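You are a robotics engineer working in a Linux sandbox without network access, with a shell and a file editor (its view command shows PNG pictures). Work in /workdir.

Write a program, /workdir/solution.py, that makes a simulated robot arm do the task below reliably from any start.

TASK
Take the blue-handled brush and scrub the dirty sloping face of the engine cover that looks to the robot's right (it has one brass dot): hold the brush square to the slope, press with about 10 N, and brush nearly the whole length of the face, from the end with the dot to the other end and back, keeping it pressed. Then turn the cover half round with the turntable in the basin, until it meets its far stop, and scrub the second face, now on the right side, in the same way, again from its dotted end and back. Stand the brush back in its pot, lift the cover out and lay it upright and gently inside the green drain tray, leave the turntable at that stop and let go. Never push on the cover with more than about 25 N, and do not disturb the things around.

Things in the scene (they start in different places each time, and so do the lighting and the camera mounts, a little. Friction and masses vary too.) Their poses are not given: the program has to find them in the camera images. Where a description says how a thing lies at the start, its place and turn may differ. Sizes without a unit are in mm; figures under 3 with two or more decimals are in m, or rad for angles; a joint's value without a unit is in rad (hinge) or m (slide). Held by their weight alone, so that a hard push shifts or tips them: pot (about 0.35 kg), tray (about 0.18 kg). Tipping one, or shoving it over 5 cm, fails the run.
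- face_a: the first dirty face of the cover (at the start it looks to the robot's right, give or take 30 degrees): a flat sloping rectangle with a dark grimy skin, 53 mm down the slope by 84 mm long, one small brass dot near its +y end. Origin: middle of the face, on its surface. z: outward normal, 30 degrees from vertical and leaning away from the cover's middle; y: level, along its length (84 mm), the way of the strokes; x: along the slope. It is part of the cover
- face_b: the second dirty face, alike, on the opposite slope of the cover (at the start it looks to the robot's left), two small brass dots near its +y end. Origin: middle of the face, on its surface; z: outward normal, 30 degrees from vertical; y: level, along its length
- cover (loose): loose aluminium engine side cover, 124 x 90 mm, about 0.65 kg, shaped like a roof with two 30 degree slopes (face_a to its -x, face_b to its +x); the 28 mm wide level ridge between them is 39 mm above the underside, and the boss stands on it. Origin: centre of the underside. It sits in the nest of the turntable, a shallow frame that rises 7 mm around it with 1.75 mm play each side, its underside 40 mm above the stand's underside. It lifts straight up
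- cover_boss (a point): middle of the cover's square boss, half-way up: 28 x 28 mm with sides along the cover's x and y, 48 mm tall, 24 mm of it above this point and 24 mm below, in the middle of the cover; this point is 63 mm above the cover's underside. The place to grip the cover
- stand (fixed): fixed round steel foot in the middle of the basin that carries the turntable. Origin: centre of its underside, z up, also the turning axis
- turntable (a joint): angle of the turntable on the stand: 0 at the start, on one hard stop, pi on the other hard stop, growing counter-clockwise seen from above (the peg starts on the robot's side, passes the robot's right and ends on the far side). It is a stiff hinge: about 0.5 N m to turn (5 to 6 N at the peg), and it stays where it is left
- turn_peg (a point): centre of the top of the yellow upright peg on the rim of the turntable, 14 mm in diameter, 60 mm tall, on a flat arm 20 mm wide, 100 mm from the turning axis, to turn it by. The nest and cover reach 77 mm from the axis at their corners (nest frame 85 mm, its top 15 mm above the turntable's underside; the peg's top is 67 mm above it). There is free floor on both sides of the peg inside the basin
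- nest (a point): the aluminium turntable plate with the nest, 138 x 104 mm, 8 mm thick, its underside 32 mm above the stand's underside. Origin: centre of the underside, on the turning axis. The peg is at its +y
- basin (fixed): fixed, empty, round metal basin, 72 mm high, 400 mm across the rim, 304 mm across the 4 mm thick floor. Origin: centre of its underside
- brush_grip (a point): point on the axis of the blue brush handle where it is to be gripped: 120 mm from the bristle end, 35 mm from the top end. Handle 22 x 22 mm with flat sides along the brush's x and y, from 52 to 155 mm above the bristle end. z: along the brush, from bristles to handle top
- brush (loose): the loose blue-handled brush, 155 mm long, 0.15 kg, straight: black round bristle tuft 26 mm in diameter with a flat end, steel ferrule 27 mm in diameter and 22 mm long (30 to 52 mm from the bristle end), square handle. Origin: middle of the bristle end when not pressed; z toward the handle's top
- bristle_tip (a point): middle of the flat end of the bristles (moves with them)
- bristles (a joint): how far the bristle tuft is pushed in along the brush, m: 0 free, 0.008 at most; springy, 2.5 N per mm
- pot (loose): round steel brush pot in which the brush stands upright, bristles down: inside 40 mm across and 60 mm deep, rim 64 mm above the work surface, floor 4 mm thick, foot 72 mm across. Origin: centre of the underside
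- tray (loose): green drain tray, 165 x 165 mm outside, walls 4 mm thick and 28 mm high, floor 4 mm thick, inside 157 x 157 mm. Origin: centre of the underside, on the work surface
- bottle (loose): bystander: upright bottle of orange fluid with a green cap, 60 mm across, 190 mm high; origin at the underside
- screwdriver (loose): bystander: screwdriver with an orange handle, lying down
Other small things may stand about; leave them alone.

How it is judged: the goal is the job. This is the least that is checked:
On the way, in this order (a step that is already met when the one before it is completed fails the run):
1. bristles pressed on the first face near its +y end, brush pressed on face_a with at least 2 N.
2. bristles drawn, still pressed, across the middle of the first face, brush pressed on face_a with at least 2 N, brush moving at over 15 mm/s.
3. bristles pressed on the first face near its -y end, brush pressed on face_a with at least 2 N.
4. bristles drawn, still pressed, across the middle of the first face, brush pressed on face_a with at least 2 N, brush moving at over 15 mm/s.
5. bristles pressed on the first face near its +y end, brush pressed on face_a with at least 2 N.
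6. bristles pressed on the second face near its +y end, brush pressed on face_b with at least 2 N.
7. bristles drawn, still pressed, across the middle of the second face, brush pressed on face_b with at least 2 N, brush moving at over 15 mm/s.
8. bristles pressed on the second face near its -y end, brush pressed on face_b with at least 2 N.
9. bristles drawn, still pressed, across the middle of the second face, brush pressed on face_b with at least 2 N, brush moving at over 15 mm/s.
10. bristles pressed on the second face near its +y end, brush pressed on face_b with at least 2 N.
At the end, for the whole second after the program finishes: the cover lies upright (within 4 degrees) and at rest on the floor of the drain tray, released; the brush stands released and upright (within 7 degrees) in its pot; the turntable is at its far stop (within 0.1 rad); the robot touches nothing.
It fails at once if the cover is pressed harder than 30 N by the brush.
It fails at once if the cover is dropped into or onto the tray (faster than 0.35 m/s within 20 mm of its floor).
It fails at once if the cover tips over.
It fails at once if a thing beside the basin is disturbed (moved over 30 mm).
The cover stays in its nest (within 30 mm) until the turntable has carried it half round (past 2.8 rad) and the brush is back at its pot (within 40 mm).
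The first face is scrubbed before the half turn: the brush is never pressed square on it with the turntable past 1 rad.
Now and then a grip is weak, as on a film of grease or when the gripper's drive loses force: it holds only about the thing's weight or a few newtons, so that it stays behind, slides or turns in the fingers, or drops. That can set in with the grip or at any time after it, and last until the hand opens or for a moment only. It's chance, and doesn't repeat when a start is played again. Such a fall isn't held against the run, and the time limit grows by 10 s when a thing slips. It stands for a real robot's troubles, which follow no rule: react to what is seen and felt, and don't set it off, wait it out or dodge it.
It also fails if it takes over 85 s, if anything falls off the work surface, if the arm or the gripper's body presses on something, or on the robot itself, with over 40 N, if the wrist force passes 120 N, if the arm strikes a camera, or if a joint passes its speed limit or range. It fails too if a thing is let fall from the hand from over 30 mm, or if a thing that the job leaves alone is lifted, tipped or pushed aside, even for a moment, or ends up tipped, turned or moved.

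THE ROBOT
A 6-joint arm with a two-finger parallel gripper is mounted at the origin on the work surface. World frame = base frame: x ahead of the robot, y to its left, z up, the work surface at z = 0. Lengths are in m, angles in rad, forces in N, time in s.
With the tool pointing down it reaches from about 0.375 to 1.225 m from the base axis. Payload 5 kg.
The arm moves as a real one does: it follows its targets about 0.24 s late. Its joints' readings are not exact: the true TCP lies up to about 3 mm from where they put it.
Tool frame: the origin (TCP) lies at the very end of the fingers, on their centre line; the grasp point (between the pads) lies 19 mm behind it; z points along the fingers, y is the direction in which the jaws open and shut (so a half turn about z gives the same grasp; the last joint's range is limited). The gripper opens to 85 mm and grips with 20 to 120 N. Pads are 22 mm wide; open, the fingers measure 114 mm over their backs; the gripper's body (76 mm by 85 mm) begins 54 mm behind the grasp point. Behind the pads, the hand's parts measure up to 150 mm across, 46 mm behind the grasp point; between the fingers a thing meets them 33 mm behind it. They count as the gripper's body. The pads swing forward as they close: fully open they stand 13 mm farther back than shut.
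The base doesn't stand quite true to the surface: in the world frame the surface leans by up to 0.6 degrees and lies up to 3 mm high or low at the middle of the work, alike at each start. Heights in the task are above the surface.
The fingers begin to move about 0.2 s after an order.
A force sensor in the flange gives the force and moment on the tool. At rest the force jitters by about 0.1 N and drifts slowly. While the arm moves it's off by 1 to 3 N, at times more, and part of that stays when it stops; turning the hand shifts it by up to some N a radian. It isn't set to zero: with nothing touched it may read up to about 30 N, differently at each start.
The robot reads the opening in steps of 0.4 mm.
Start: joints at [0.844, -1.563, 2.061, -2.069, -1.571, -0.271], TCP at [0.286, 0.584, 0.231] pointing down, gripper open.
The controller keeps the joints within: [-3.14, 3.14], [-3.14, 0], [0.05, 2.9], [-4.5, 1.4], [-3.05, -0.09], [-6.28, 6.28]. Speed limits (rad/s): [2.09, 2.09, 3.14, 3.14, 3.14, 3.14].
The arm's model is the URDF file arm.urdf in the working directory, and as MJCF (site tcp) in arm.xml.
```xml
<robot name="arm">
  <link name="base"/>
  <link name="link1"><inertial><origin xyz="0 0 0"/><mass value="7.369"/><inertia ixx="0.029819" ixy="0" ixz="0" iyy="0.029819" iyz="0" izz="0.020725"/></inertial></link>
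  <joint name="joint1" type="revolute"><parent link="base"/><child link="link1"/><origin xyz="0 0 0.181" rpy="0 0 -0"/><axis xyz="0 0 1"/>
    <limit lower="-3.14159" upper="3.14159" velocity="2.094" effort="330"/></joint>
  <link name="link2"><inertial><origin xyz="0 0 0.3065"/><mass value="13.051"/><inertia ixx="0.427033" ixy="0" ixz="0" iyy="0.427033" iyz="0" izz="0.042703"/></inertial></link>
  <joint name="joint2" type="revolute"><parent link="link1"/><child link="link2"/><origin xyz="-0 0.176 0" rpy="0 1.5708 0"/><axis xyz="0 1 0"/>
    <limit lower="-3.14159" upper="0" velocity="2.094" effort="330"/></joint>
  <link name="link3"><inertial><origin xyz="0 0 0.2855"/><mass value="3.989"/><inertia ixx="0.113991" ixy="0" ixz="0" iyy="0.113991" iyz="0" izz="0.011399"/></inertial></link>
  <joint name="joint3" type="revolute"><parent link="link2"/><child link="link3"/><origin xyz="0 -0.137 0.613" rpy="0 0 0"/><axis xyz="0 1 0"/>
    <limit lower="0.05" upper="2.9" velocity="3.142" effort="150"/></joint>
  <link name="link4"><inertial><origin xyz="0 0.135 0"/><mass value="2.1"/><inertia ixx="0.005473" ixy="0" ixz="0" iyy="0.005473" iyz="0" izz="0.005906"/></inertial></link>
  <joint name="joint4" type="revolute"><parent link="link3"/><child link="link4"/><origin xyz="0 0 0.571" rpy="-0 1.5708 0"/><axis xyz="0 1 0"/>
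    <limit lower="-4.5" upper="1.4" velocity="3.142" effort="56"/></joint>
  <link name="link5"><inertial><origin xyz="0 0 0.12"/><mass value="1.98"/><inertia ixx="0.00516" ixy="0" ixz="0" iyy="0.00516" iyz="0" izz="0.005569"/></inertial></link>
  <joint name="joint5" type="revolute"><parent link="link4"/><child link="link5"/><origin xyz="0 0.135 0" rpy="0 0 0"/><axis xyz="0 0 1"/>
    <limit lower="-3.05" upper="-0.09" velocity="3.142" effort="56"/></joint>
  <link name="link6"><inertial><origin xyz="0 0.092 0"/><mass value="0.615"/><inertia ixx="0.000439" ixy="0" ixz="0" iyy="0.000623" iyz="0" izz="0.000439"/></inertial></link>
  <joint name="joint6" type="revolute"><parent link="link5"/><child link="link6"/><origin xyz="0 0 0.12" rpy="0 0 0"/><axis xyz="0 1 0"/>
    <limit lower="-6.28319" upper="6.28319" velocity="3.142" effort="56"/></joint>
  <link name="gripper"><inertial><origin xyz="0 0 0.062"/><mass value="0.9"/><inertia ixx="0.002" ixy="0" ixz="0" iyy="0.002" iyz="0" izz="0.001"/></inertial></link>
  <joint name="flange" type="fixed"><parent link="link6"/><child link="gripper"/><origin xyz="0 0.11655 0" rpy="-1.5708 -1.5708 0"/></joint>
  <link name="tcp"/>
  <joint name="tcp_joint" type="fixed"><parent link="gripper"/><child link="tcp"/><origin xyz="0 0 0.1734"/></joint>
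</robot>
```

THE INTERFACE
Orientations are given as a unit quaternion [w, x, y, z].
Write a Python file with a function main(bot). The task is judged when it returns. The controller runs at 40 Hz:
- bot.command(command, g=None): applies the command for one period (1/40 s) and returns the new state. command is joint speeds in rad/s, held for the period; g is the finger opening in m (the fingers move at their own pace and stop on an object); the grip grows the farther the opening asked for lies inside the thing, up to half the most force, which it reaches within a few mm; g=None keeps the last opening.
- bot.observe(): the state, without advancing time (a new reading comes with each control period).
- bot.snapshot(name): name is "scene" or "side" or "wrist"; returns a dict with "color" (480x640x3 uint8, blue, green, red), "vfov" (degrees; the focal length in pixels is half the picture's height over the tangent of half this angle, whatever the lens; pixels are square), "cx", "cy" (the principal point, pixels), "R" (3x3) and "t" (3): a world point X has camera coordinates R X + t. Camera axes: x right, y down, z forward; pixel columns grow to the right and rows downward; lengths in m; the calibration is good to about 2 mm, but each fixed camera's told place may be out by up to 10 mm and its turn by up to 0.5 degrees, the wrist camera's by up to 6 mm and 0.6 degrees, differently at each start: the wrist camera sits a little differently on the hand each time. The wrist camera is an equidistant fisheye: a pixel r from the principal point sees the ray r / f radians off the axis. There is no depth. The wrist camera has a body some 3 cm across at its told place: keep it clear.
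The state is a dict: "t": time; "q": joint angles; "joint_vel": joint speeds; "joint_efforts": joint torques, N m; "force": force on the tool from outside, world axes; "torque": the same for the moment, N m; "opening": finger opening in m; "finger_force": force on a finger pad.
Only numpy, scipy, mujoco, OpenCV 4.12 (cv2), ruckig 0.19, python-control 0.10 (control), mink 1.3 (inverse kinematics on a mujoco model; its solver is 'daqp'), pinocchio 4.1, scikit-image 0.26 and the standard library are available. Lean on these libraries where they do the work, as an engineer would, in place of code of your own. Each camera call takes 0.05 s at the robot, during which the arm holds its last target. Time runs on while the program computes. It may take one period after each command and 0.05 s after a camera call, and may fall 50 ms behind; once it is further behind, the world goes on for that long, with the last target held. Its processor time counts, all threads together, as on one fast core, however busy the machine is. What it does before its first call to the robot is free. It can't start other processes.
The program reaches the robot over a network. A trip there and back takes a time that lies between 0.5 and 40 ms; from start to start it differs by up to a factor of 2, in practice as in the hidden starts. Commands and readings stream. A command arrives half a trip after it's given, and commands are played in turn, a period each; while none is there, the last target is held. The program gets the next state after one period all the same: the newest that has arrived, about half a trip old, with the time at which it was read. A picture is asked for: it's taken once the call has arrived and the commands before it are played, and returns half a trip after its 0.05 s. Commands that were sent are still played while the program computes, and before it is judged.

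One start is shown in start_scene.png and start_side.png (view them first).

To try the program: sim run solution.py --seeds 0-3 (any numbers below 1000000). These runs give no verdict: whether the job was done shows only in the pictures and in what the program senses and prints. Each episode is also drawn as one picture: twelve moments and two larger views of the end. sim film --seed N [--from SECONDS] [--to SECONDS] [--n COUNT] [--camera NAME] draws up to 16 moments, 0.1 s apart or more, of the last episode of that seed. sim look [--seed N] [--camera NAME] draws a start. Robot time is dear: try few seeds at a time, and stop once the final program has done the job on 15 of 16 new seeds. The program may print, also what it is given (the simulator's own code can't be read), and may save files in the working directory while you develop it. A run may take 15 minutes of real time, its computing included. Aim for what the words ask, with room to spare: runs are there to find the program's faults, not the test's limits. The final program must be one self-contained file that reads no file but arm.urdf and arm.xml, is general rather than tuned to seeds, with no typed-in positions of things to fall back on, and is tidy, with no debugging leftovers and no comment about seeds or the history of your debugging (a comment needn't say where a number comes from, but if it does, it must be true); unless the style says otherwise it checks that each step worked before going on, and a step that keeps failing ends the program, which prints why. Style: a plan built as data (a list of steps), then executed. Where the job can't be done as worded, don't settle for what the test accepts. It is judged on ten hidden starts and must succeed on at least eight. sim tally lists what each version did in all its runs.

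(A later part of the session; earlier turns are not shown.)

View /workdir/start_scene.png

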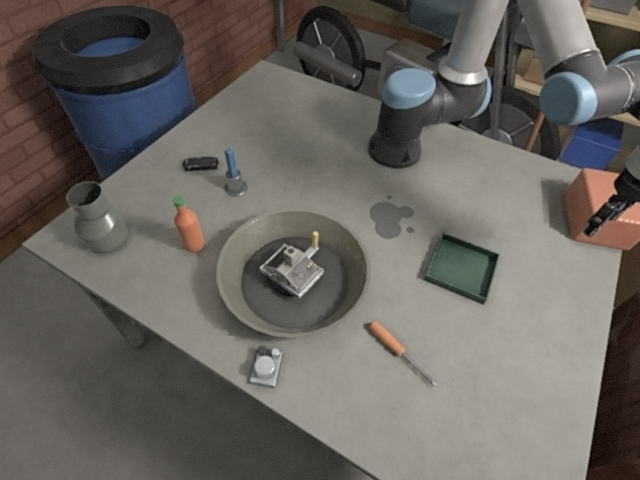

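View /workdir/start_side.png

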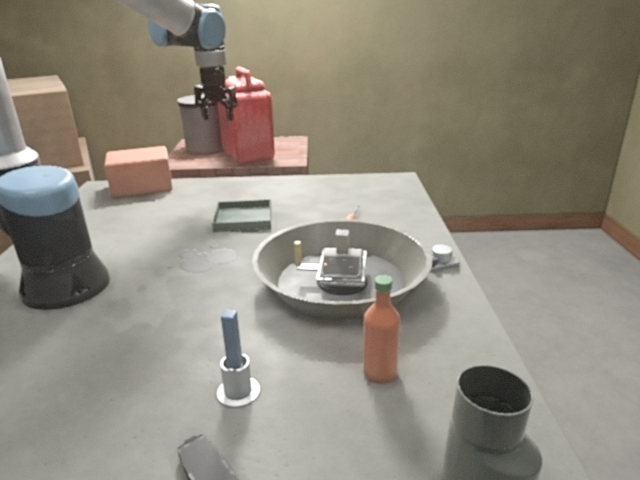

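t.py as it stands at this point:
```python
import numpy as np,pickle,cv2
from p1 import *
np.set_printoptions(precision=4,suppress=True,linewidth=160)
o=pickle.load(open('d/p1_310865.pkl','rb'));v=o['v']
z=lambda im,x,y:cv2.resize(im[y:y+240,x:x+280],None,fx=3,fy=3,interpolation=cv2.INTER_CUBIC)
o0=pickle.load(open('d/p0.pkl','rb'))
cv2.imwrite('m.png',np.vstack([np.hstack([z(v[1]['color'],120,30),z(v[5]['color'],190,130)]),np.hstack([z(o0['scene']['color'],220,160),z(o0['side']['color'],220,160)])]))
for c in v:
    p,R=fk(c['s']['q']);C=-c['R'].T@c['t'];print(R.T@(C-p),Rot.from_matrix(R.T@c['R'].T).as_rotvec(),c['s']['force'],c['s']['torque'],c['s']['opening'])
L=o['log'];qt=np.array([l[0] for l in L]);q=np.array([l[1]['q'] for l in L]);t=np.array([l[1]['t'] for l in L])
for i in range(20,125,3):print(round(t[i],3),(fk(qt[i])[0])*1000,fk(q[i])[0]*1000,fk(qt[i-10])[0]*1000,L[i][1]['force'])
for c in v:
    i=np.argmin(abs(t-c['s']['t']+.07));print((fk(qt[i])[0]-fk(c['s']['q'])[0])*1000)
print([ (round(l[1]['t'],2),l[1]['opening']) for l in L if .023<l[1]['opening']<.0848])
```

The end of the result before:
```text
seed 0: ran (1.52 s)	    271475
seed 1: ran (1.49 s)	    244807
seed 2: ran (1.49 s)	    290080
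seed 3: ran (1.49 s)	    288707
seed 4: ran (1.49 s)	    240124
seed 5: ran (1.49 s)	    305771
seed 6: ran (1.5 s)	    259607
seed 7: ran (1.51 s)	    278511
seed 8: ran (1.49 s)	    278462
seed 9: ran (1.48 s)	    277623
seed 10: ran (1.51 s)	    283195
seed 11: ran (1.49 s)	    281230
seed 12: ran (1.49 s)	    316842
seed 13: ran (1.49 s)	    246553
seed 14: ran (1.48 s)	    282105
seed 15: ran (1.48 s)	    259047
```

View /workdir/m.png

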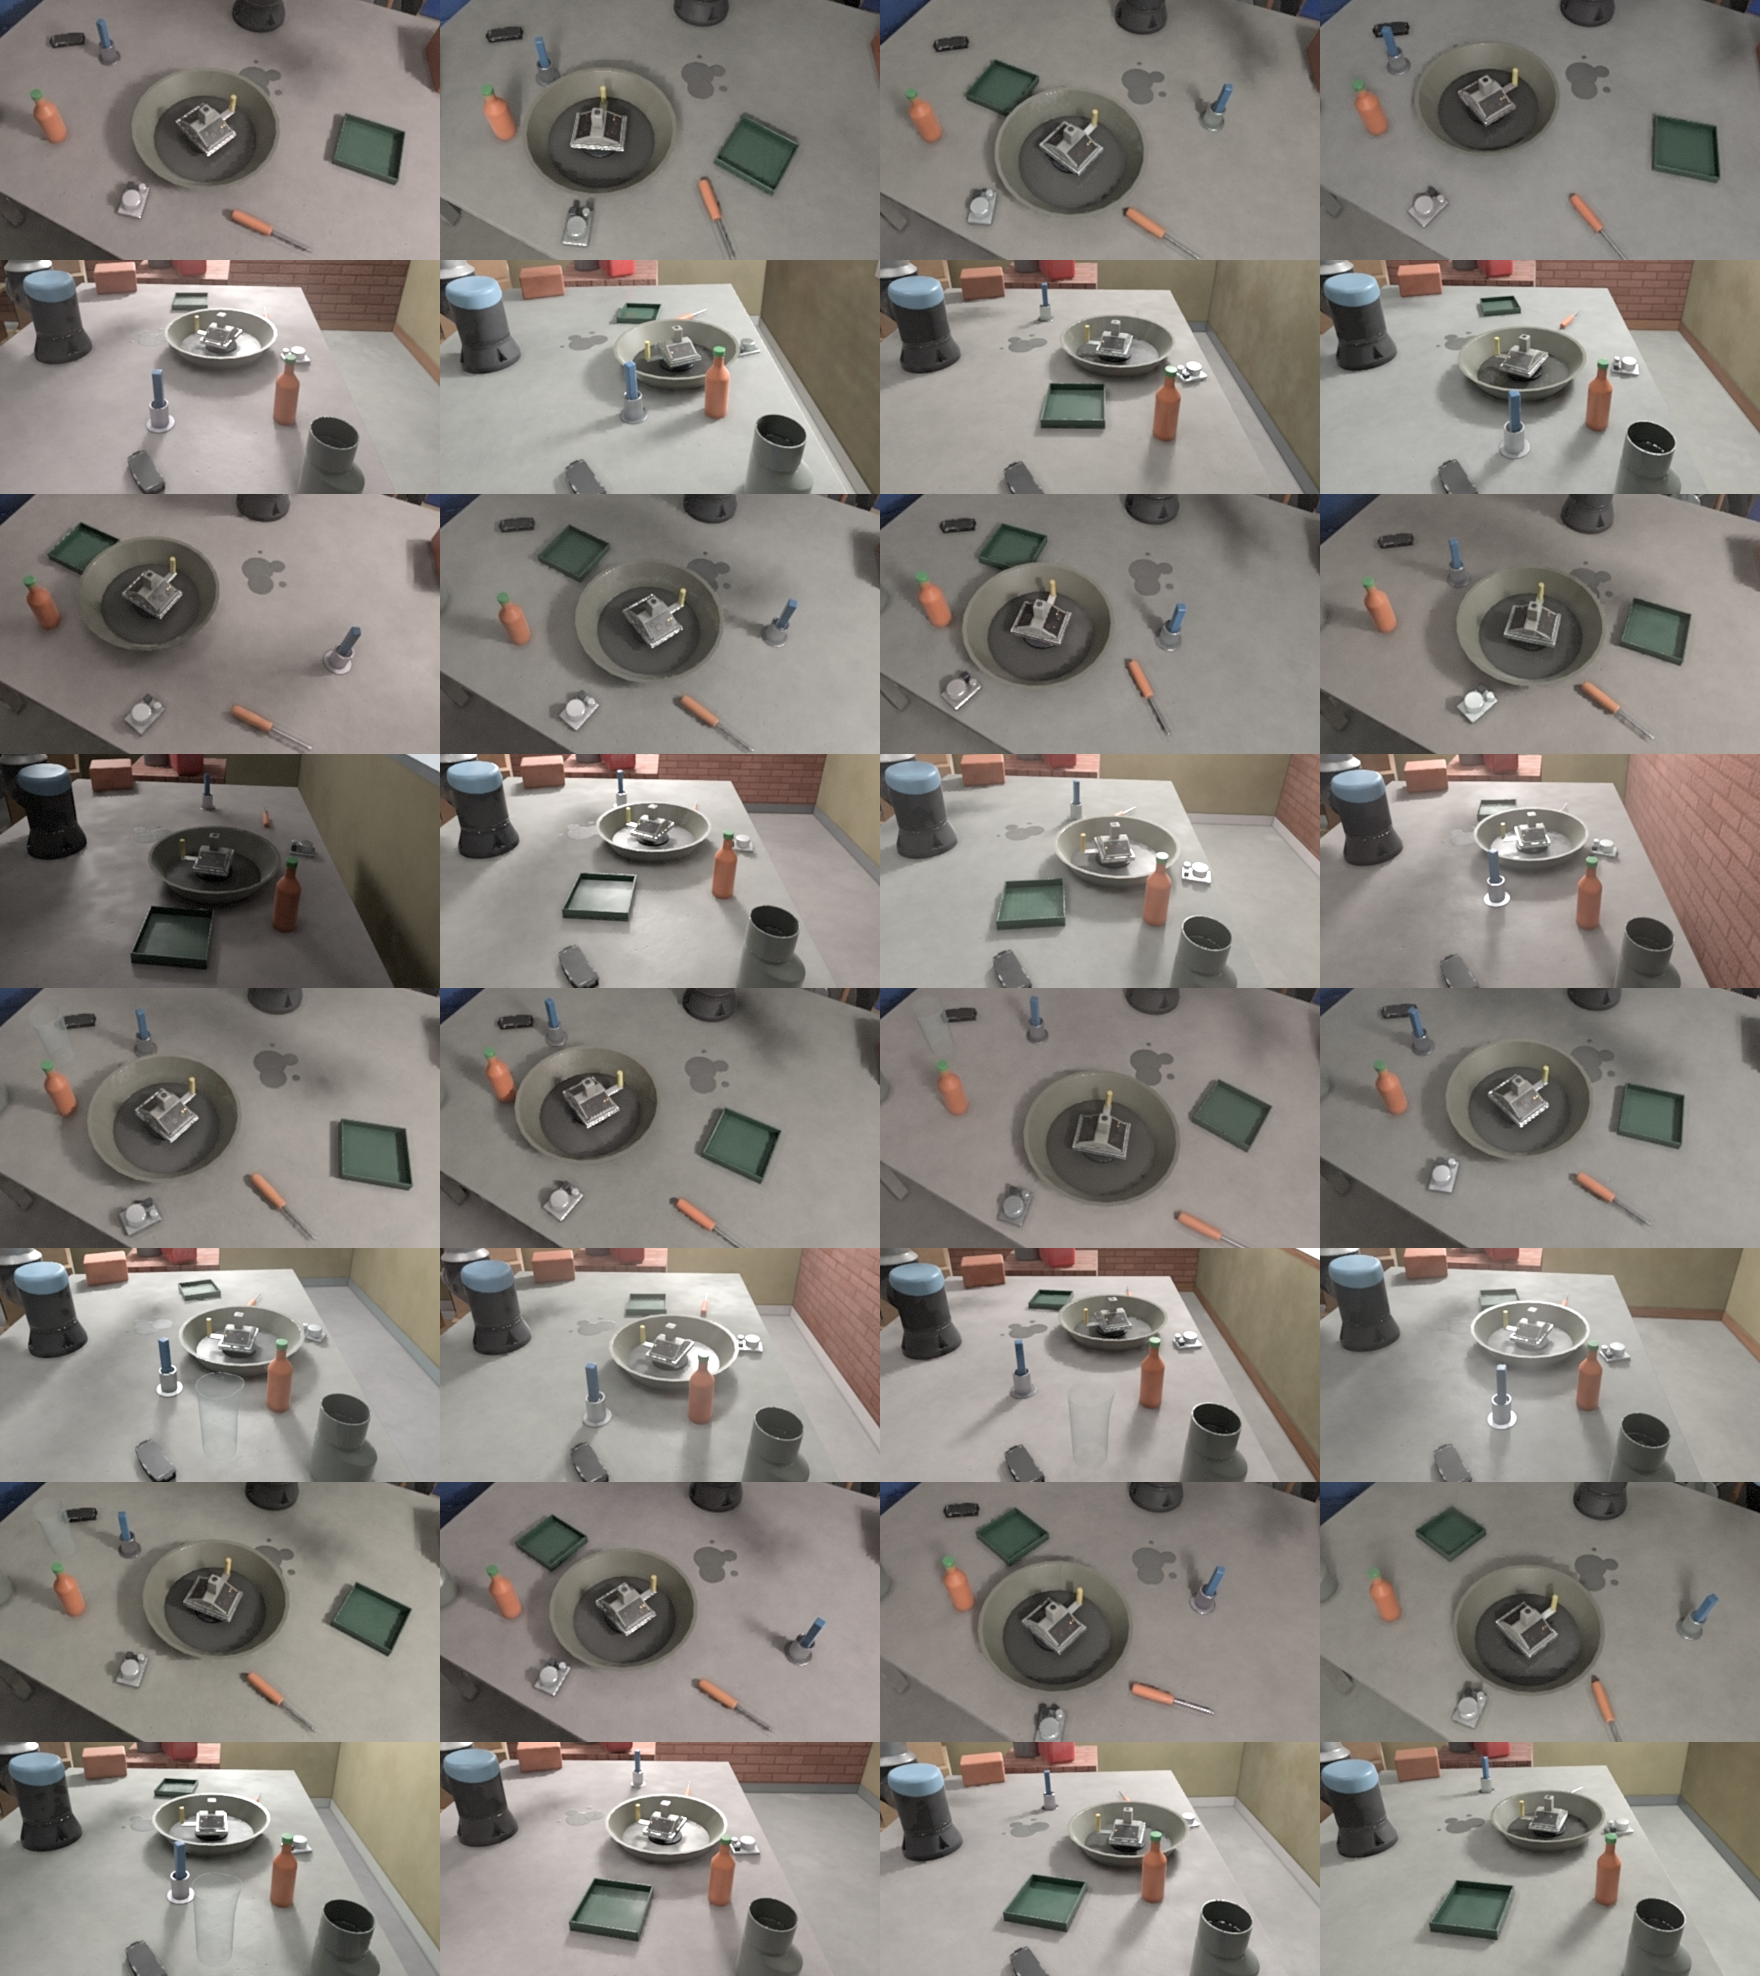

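```bash
cd /workdir; cat > a_head.py <<'E'
"""Scrub both faces of the engine cover, return the brush and lay the cover in the drain tray.

The job is a list of steps (make_plan) that execute() works through. The scene camera gives rough
places; the wrist camera, whose mounting error is estimated on the way, gives exact ones by fitting
edge models of the parts. Every contact is made by feel.
"""
from collections import deque, namedtuple

import cv2
import mujoco
import numpy as np

cv2.setNumThreads(1)

# ---------------------------------------------------------------- dimensions (m, rad, N, s)

PERIOD = 1 / 40
SPEED_LIMITS = np.array([2.09, 2.09, 3.14, 3.14, 3.14, 3.14])
GRASP_DEPTH = 0.019             # grasp point behind the TCP
SLOPE = np.radians(30)
NEST_HEIGHT = 0.044             # the cover's underside above the work surface
FACE_MIDDLE = (0.038, 0.0255)   # |x| and z in the cover's frame
BOSS_HEIGHT, BOSS_WIDTH = 0.063, 0.028
PEG_ARM, PEG_RADIUS, PEG_TOP = 0.100, 0.007, 0.059  # in the cover's frame
HANDLE_WIDTH, HANDLE_SPAN, BRUSH_GRIP = 0.022, (0.052, 0.155), 0.120
FLOOR = 0.004                   # of the basin, the pot and the tray
POT_RIM = 0.064
TRAY_WIDTH, TRAY_HEIGHT = 0.165, 0.028


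class StepFailed(Exception):
    """A step did not have the effect it should."""


# ---------------------------------------------------------------- geometry

def rotation(vector):
    return cv2.Rodrigues(np.asarray(vector, float))[0]


def frame(position=(0, 0, 0), turn=(0, 0, 0)):
    """Homogeneous transform from a position and a rotation vector."""
    pose = np.eye(4)
    pose[:3, :3], pose[:3, 3] = rotation(turn), position
    return pose


def transform(pose, points):
    return points @ pose[:3, :3].T + pose[:3, 3]


def shifted(pose, offset):
    """The pose moved along the world's axes."""
    return frame(offset) @ pose


def heading(pose):
    return np.arctan2(pose[1, 0], pose[0, 0])


def wrap(angle, period=2 * np.pi):
    return (angle + period / 2) % period - period / 2


def lean(pose):
    """Angle between the pose's z axis and the vertical."""
    return np.arccos(np.clip(pose[2, 2], -1, 1))


def unit(vectors):
    return vectors / (np.linalg.norm(vectors, axis=-1, keepdims=True) + 1e-12)


def grid(*axes):
    return np.stack(np.meshgrid(*axes, indexing="ij"), -1).reshape(-1, len(axes))


FLIP = frame(turn=(np.pi, 0, 0))   # from a frame with z up to a tool pointing down it

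E
cat > b_vision.py <<'E'

# ---------------------------------------------------------------- pictures and edge models

class View:
    """A picture with its camera model and lighting-independent colour channels."""

    def __init__(self, shot, fisheye):
        self.fisheye = fisheye
        self.focal = 240 / np.tan(np.radians(shot["vfov"]) / 2)
        self.centre = np.array([shot["cx"], shot["cy"]])
        self.told = frame(shot["t"])
        self.told[:3, :3] = shot["R"]
        colour = cv2.GaussianBlur(shot["color"].astype(np.float32), (0, 0), 0.9)
        balance = np.median((colour[::8, ::8] + 5) / (colour[::8, ::8, 1:2] + 5), axis=(0, 1))
        b, g, r = cv2.split(colour / balance.astype(np.float32))
        total = (b + g + r) / 3 + 15
        self.channels = {
            "grey": np.log(total),
            "blue": np.clip((b - r) / total - 0.1, 0, 0.5) * 2,
            "green": np.clip((g - np.maximum(r, b)) / total - 0.02, 0, 0.15) / 0.15,
            "yellow": np.clip((np.minimum(r, g) - b - np.abs(r - g)) / total - 0.1, 0, 0.3) / 0.3,
        }

    def eye(self, mount):
        return np.linalg.inv(mount @ self.told)[:3, 3]

    def project(self, points, mount=np.eye(4)):
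        local = transform(mount @ self.told, points)
        sideways, depth = local[..., :2], local[..., 2:]
        if not self.fisheye:
            return self.centre + self.focal * sideways / depth
        radius = np.linalg.norm(sideways, axis=-1, keepdims=True) + 1e-12
        return self.centre + self.focal * np.arctan2(radius, depth) * sideways / radius

    def sample(self, channel, pixels):
        """Channel values at an (n, m, 2) array of pixels."""
        return cv2.remap(self.channels[channel], pixels.astype(np.float32), None, cv2.INTER_LINEAR,
                         borderMode=cv2.BORDER_REPLICATE)


# Samples along edges, in a part's frame. `sign` is +1 where the channel is higher on the inward
# side, -1 where it is lower and 0 where it may be either.
Edges = namedtuple("Edges", "points along inward channel sign")


def outline(corners, channel, sign, spacing=0.005):
    """Edges of a flat convex polygon."""
    corners = np.asarray(corners, float)
    points, along = [], []
    for start, end in zip(corners, np.roll(corners, -1, 0)):
        count = max(1, int(np.linalg.norm(end - start) / spacing))
        points += [start + (end - start) * (i + 0.5) / count for i in range(count)]
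        along += [unit(end - start)] * count
    points, along = np.array(points), np.array(along)
    inward = corners.mean(0) - points
    inward = unit(inward - along * np.sum(inward * along, 1, keepdims=True))
    return Edges(points, along, inward, channel, sign)


def rectangle(length, width, z=0.0):
    return np.array([(x * length / 2, y * width / 2, z) for x, y in ((1, 1), (-1, 1), (-1, -1), (1, -1))])


def circle(radius, z, count=24):
    angles = np.arange(count) * 2 * np.pi / count
    return np.stack([radius * np.cos(angles), radius * np.sin(angles), np.full(count, z)], 1)


def silhouette(section, top, eye, channel, rounding=0.0, spacing=0.004):
    """Edges that bound a convex upright prism, with rounded edges, seen from `eye`."""
    count = len(section)
    lid = np.c_[section[:, :2], np.full(count, top)]
    normals = np.cross(np.roll(section, -1, 0) - section, (0, 0, 1))
    seen = np.sum(normals * (eye - section), 1) > 0
    lines = [(section[i], lid[i]) for i in range(count) if seen[i] != seen[i - 1]]
    lines += [(lid[i], lid[(i + 1) % count]) for i in range(count) if seen[i] != (eye[2] > top)]
    points, along = [], []
    for start, end in lines:
        steps = max(1, int(np.linalg.norm(end - start) / spacing))
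        points += [start + (end - start) * (i + 0.5) / steps for i in range(steps)]
        along += [unit(end - start)] * steps
    points, along = np.array(points), np.array(along)
    inward = unit(np.cross(along, points - eye))
    inward *= np.sign(np.sum(inward * ((section.mean(0) + lid.mean(0)) / 2 - points), 1, keepdims=True))
    return Edges(points - rounding * inward, along, inward, channel, 1)


def face_frame(side):
    """Face a (side -1) or b (side +1) in the cover's frame: z outward, y toward the dotted end."""
    return frame((side * FACE_MIDDLE[0], 0, FACE_MIDDLE[1]), (0, side * SLOPE, 0))


COVER_EDGES = [outline(transform(face_frame(side), rectangle(0.053, 0.084)), "grey", -1) for side in (-1, 1)]
COVER_EDGES.append(outline(circle(0.0085, 0.0875), "grey", -1))
NEST_EDGES = outline(rectangle(0.138, 0.104, 0.006), "grey", 1, 0.008)


def cover_model(eye):
    return COVER_EDGES


def turntable_model(eye):
    peg = silhouette(circle(PEG_RADIUS, 0.012, 16) + (0, PEG_ARM, 0), PEG_TOP, eye, "yellow")
    return COVER_EDGES + [NEST_EDGES, peg]


def brush_model(eye):
    rounding = 0.002
    core = HANDLE_WIDTH - 2 * rounding
    return [silhouette(rectangle(core, core, HANDLE_SPAN[0] + 0.02), HANDLE_SPAN[1] - rounding, eye, "blue",
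                       rounding, 0.003)]


def tray_model(eye):
    return [silhouette(rectangle(TRAY_WIDTH, TRAY_WIDTH), TRAY_HEIGHT, eye, "green", spacing=0.008)]


def edge_pixels(view, edges, pose, mount):
    """Where edge samples appear, and their inward normals in the picture."""
    at, ahead, inside = view.project(transform(pose, np.stack(
        [edges.points, edges.points + 1e-3 * edges.along, edges.points + 1e-3 * edges.inward])), mount)
    normals = unit((ahead - at)[:, ::-1] * (1, -1))
    return at, normals * np.sign(np.sum(normals * (inside - at), 1, keepdims=True))


def contrast(edges, difference):
    return difference * edges.sign if edges.sign else np.abs(difference)


def match_edges(view, edges, pose, mount, reach):
    """Look up to `reach` pixels to either side of each edge sample for the real edge."""
    at, normals = edge_pixels(view, edges, pose, mount)
    offsets = np.arange(-reach - 1, reach + 1.1, 0.5)
    profile = view.sample(edges.channel, at[:, None] + offsets[:, None] * normals[:, None])
    strength, offsets = contrast(edges, profile[:, 2:] - profile[:, :-2]), offsets[1:-1]
    middle = strength[:, 1:-1]
    peaks = (middle >= strength[:, :-2]) & (middle > strength[:, 2:]) & (middle > 0.05)
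    best = np.argmax(peaks * middle * np.exp(-0.5 * (offsets[1:-1] / reach) ** 2), 1)
    rows = np.arange(len(at))
    before, peak, after = (strength[rows, best + i] for i in range(3))
    offset = offsets[best + 1] + 0.25 * (before - after) / np.minimum(before - 2 * peak + after, -1e-6)
    found = peaks[rows, best] & np.all((at > 4) & (at < (636, 476)), 1)
    return edges.points[found], (at + offset[:, None] * normals)[found], normals[found]


Fit = namedtuple("Fit", "pose mount support")


def fit(model, views, guess, spread, mount, mount_spread=None, reaches=(8, 5, 3, 2, 2)):
    """Refine a part's pose, and the camera mount if it has a spread, until the edges line up.

    `spread` is the uncertainty of the guess along and about the part's own axes. `support` in the
    result is the share of the model's edge samples that lie on an edge in the pictures.
    """
    spread = np.r_[spread, () if mount_spread is None else mount_spread]

    def unpack(z):
        v = z * spread
        return guess @ frame(v[:3], v[3:6]), mount if len(v) == 6 else frame(v[6:9], v[9:]) @ mount

    def residuals(z, matches):
        pose, camera = unpack(z)
        return np.concatenate([np.sum((view.project(transform(pose, points), camera) - pixels) * normals, 1)
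                               for view, (points, pixels, normals) in matches])

    z = np.zeros(len(spread))
    for reach in reaches:
        pose, camera = unpack(z)
        matches, total = [], 0
        for view in views:
            parts = model(transform(np.linalg.inv(pose), view.eye(camera)))
            total += sum(len(edges.points) for edges in parts)
            found = [match_edges(view, edges, pose, camera, reach) for edges in parts]
            matches.append((view, [np.concatenate(column) for column in zip(*found)]))
        error = residuals(z, matches)
        jacobian = np.stack([residuals(z + 1e-3 * e, matches) - error for e in np.eye(len(z))], 1) / 1e-3
        step = np.zeros(len(z))
        for _ in range(4):
            weighted = jacobian.T * 0.3 / (1 + ((error + jacobian @ step) / (0.3 * reach)) ** 2)
            step = -np.linalg.solve(weighted @ jacobian + np.eye(len(z)), weighted @ error + z)
        z = z + step
    return Fit(*unpack(z), np.sum(np.abs(residuals(z, matches)) < 1.2) / total)


def search(model, view, guess, mount, span, step, turns, blur):
    """The best places for a part on a level grid around a guess, one for each turn, best first."""
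    axis = np.arange(-span, span + 1e-9, step)
    offsets = grid(axis, axis, [0.0])
    ranked = []
    for turn in turns:
        pose = guess @ frame(turn=(0, 0, turn))
        score = 0
        for edges in model(transform(np.linalg.inv(pose), view.eye(mount))):
            edges = Edges(*(column[::2] for column in edges[:3]), *edges[3:])
            normals = blur * edge_pixels(view, edges, pose, mount)[1]
            at = view.project(transform(pose, edges.points) + offsets[:, None], mount)
            difference = view.sample(edges.channel, at + normals) - view.sample(edges.channel, at - normals)
            score = score + np.clip(contrast(edges, difference), -0.3, 0.6).sum(1)
        ranked.append((score.max(), shifted(pose, offsets[score.argmax()])))
    return [pose for _, pose in sorted(ranked, key=lambda entry: -entry[0])]


def rough_places(view):
    """Turntable, brush and tray to within a few centimetres, from the scene camera."""
    places = grid(np.arange(0.2, 0.95, 0.006), np.arange(-0.65, 0.65, 0.006), [0.0])
    radius = np.linalg.norm(places, axis=1)
    places = places[(radius > 0.35) & (radius < 0.95)]

    def mean(channel, where, points):
        return view.sample(channel, view.project(where[:, None] + points)).mean(1)

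    def best(name, where, score, least):
        if score.max() < least:
            raise StepFailed(f"cannot see the {name}")
        return where[score >= 0.95 * score.max()].mean(0)

    def post(channel, heights):
        """Score for a thin upright post of this colour."""
        axis = grid([0.0], [0.0], heights)
        right = 0.03 * view.told[0, :3]
        return mean(channel, places, axis) - np.maximum(mean(channel, places, axis + right),
                                                        mean(channel, places, axis - right))

    brush = best("brush", places, post("blue", np.linspace(0.07, 0.155, 6)), 0.2)
    peg = best("peg", places, post("yellow", np.linspace(0.048, 0.103, 5)), 0.2)
    patch = grid(np.linspace(-0.06, 0.06, 4), np.linspace(-0.06, 0.06, 4), [0.015])
    tray = best("tray", places, mean("green", places, patch), 0.3)
    distance = np.linalg.norm(places - peg, axis=1)
    near = places[np.abs(distance - PEG_ARM) < 0.03]
    floor_edge = mean("grey", near, circle(0.160, 0.012, 48)) - mean("grey", near, circle(0.146, FLOOR, 48))
    basin = best("basin", near, floor_edge, 0.05)
    toward_peg = peg - basin
    turntable = frame(basin + (0, 0, NEST_HEIGHT), (0, 0, np.arctan2(-toward_peg[0], toward_peg[1])))
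    return turntable, frame(brush + (0, 0, FLOOR)), frame(tray)

E
cat > dbg.py <<'E'
import pickle,glob,time,sys
exec(open('a_head.py').read()+open('b_vision.py').read())
np.set_printoptions(precision=4,suppress=True,linewidth=170)
def draw(shot,model,pose,mount,S=3,size=(230,230),fish=True):
    v=View(shot,fish);im=cv2.resize(shot['color'],None,fx=S,fy=S,interpolation=cv2.INTER_CUBIC);P=[]
    for e in model(transform(np.linalg.inv(pose),v.eye(mount))):
        at,n=edge_pixels(v,e,pose,mount);P.append(at)
        for a in at:cv2.circle(im,tuple(np.round((a+.5)*S-.5).astype(int).tolist()),1,(0,0,255),-1)
    P=np.vstack(P);c=(P.min(0)+P.max(0))/2
    return cv2.getRectSubPix(im,(size[0]*S,size[1]*S),tuple((c*S).tolist()))
def mont(ims,n,f='m.png'):
    ims=list(ims)
    while len(ims)%n:ims.append(ims[0]*0)
    cv2.imwrite(f,np.vstack([np.hstack(ims[i:i+n]) for i in range(0,len(ims),n)]))
def pp(T):return np.r_[T[:3,3]*1000,np.degrees(cv2.Rodrigues(T[:3,:3].copy())[0].ravel())].round(2)
E
cat > t.py <<'E'
from dbg import *
ims=[]
for f in sorted(glob.glob('d/s_*.pkl')):
    o=pickle.load(open(f,'rb'));t=time.time();v=View(o['scene'],False);a,b,c=rough_places(v);print(pp(a),pp(b)[:2],pp(c)[:2],round(time.time()-t,3))
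    im=o['scene']['color'].copy()
    for p in v.project(np.vstack([transform(a,np.array([[0,0,.087],[0,.1,.059]])),transform(b,np.array([[0,0,.155]])),c[:3,3]+[0,0,.01]])):cv2.circle(im,tuple(p.astype(int).tolist()),2,(0,0,255),-1)
    ims.append(im[130:350,150:560])
mont(ims,4,'m2.png')
o=pickle.load(open('d/p1_310865.pkl','rb'));a,b,c=rough_places(View(o['scene'],False));V=[View(s,True) for s in o['v']];I=np.eye(4)
t=time.time();g=search(turntable_model,V[1],a,I,.03,.004,np.arange(-.3,.31,.06),3)[0];print(pp(a),pp(g),time.time()-t)
sp=[.01,.01,.002,.006,.006,.1];ms=[.003]*3+[.005]*3
for i in range(4):
    r=fit(turntable_model,[V[i]],g,sp,I,reaches=(12,8,5,3,2,2));print(i,pp(r.pose),r.support)
for ii in ([1,2],[2,3],[1,3],[0,2],[0,1,2,3]):
    t=time.time();r=fit(turntable_model,[V[i] for i in ii],g,sp,I,ms,reaches=(12,8,5,3,2,2));print(ii,pp(r.pose),pp(r.mount),r.support,time.time()-t)
m=r.mount;ims=[draw(o['v'][i],turntable_model,r.pose,m,size=(260,230)) for i in (1,2,3)]
for i in (4,5,6,7):
    t=time.time();g=search(brush_model,V[i],b,m,.03,.003,np.arange(0,1.57,.2),3)[0];r=fit(brush_model,[V[i]],g,[.01,.01,.002,.006,.006,.3],m);print(pp(g),pp(r.pose),r.support,time.time()-t)
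    if i in(5,6):ims.append(draw(o['v'][i],brush_model,r.pose,m,size=(260,230)))
t=time.time();g=search(tray_model,V[8],c,m,.04,.006,np.arange(0,1.57,.1),4)[0];r=fit(tray_model,[V[8]],g,[.01,.01,.002,.006,.006,.3],m);print(pp(g),pp(r.pose),r.support,time.time()-t)
ims.append(draw(o['v'][8],tray_model,r.pose,m,size=(260,230)));mont(ims,3)
E
python3 t.py
```

View /workdir/m.png

View /workdir/m2.png

```text
[548.    67.    44.     0.     0.    74.29] [ 420.8 -354.8] [369.14 481.71] 0.304
[648.   -40.    44.     0.     0.   112.41] [ 524. -290.] [488.86 344.71] 0.198
Traceback (most recent call last):
  File "/workdir/t.py", line 4, in <module>
    o=pickle.load(open(f,'rb'));t=time.time();v=View(o['scene'],False);a,b,c=rough_places(v);print(pp(a),pp(b)[:2],pp(c)[:2],round(time.time()-t,3))
                                                                             ~~~~~~~~~~~~^^^
  File "<string>", line 304, in rough_places
  File "<string>", line 293, in best
dbg.StepFailed: cannot see the peg
```

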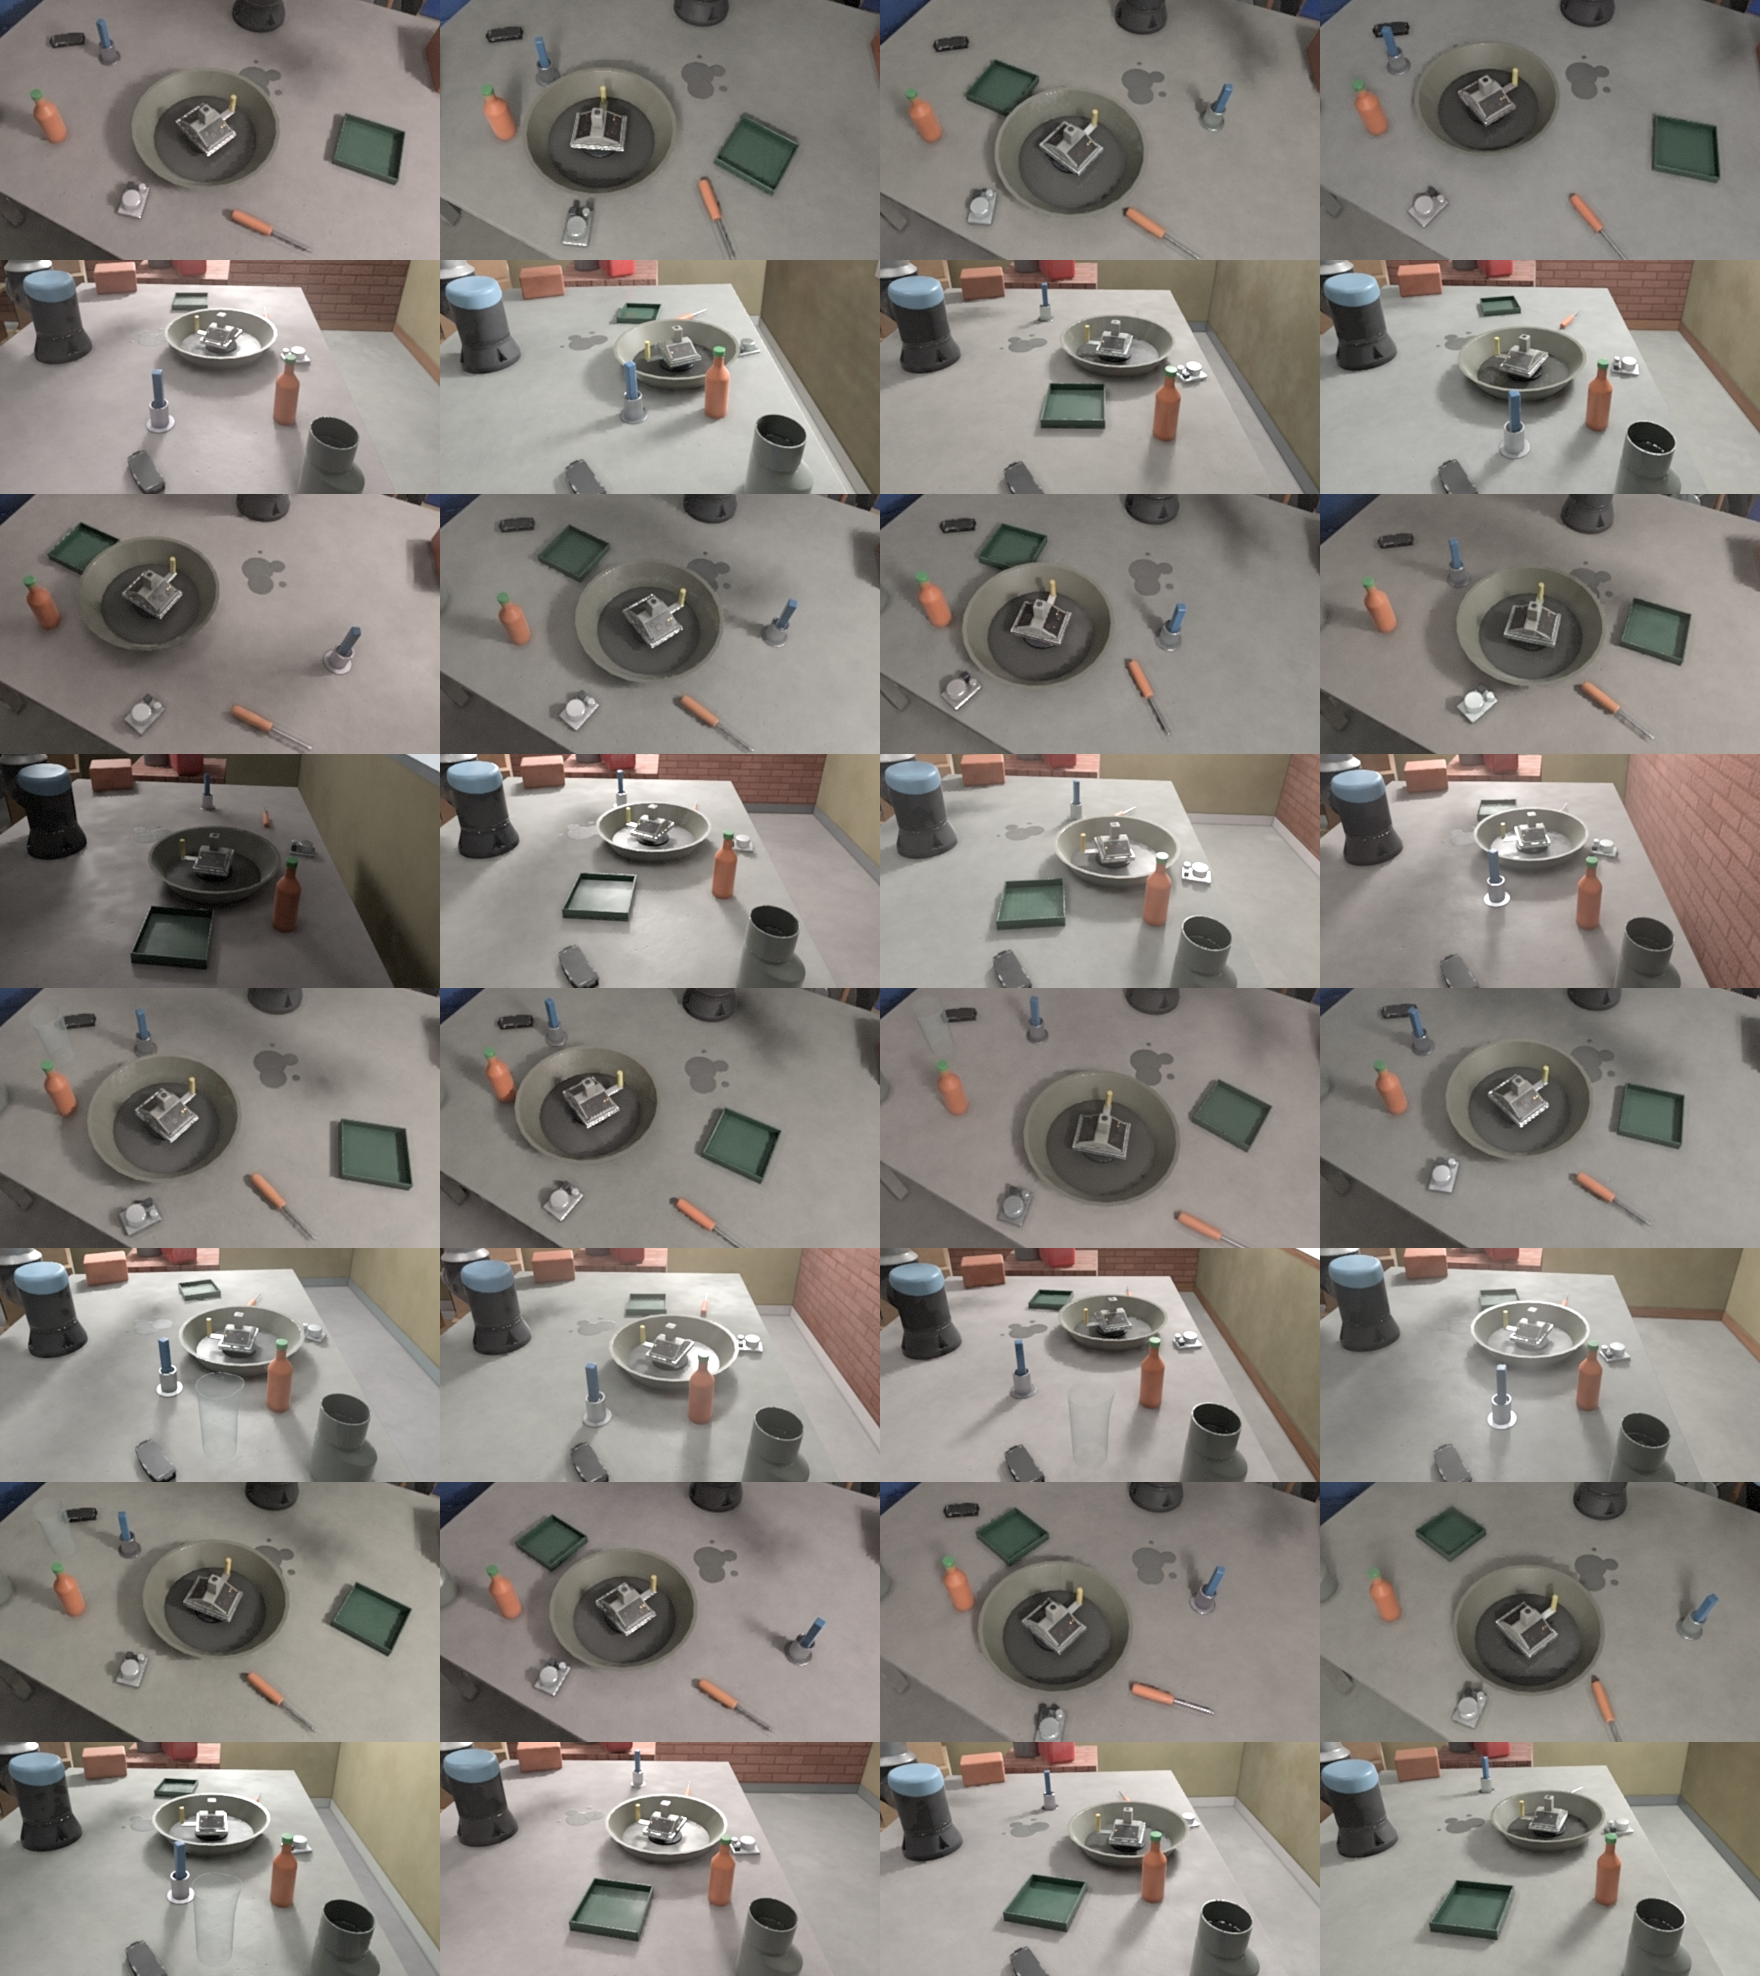

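```text
The path /workdir/m2.png does not exist. Please provide a valid path.
```

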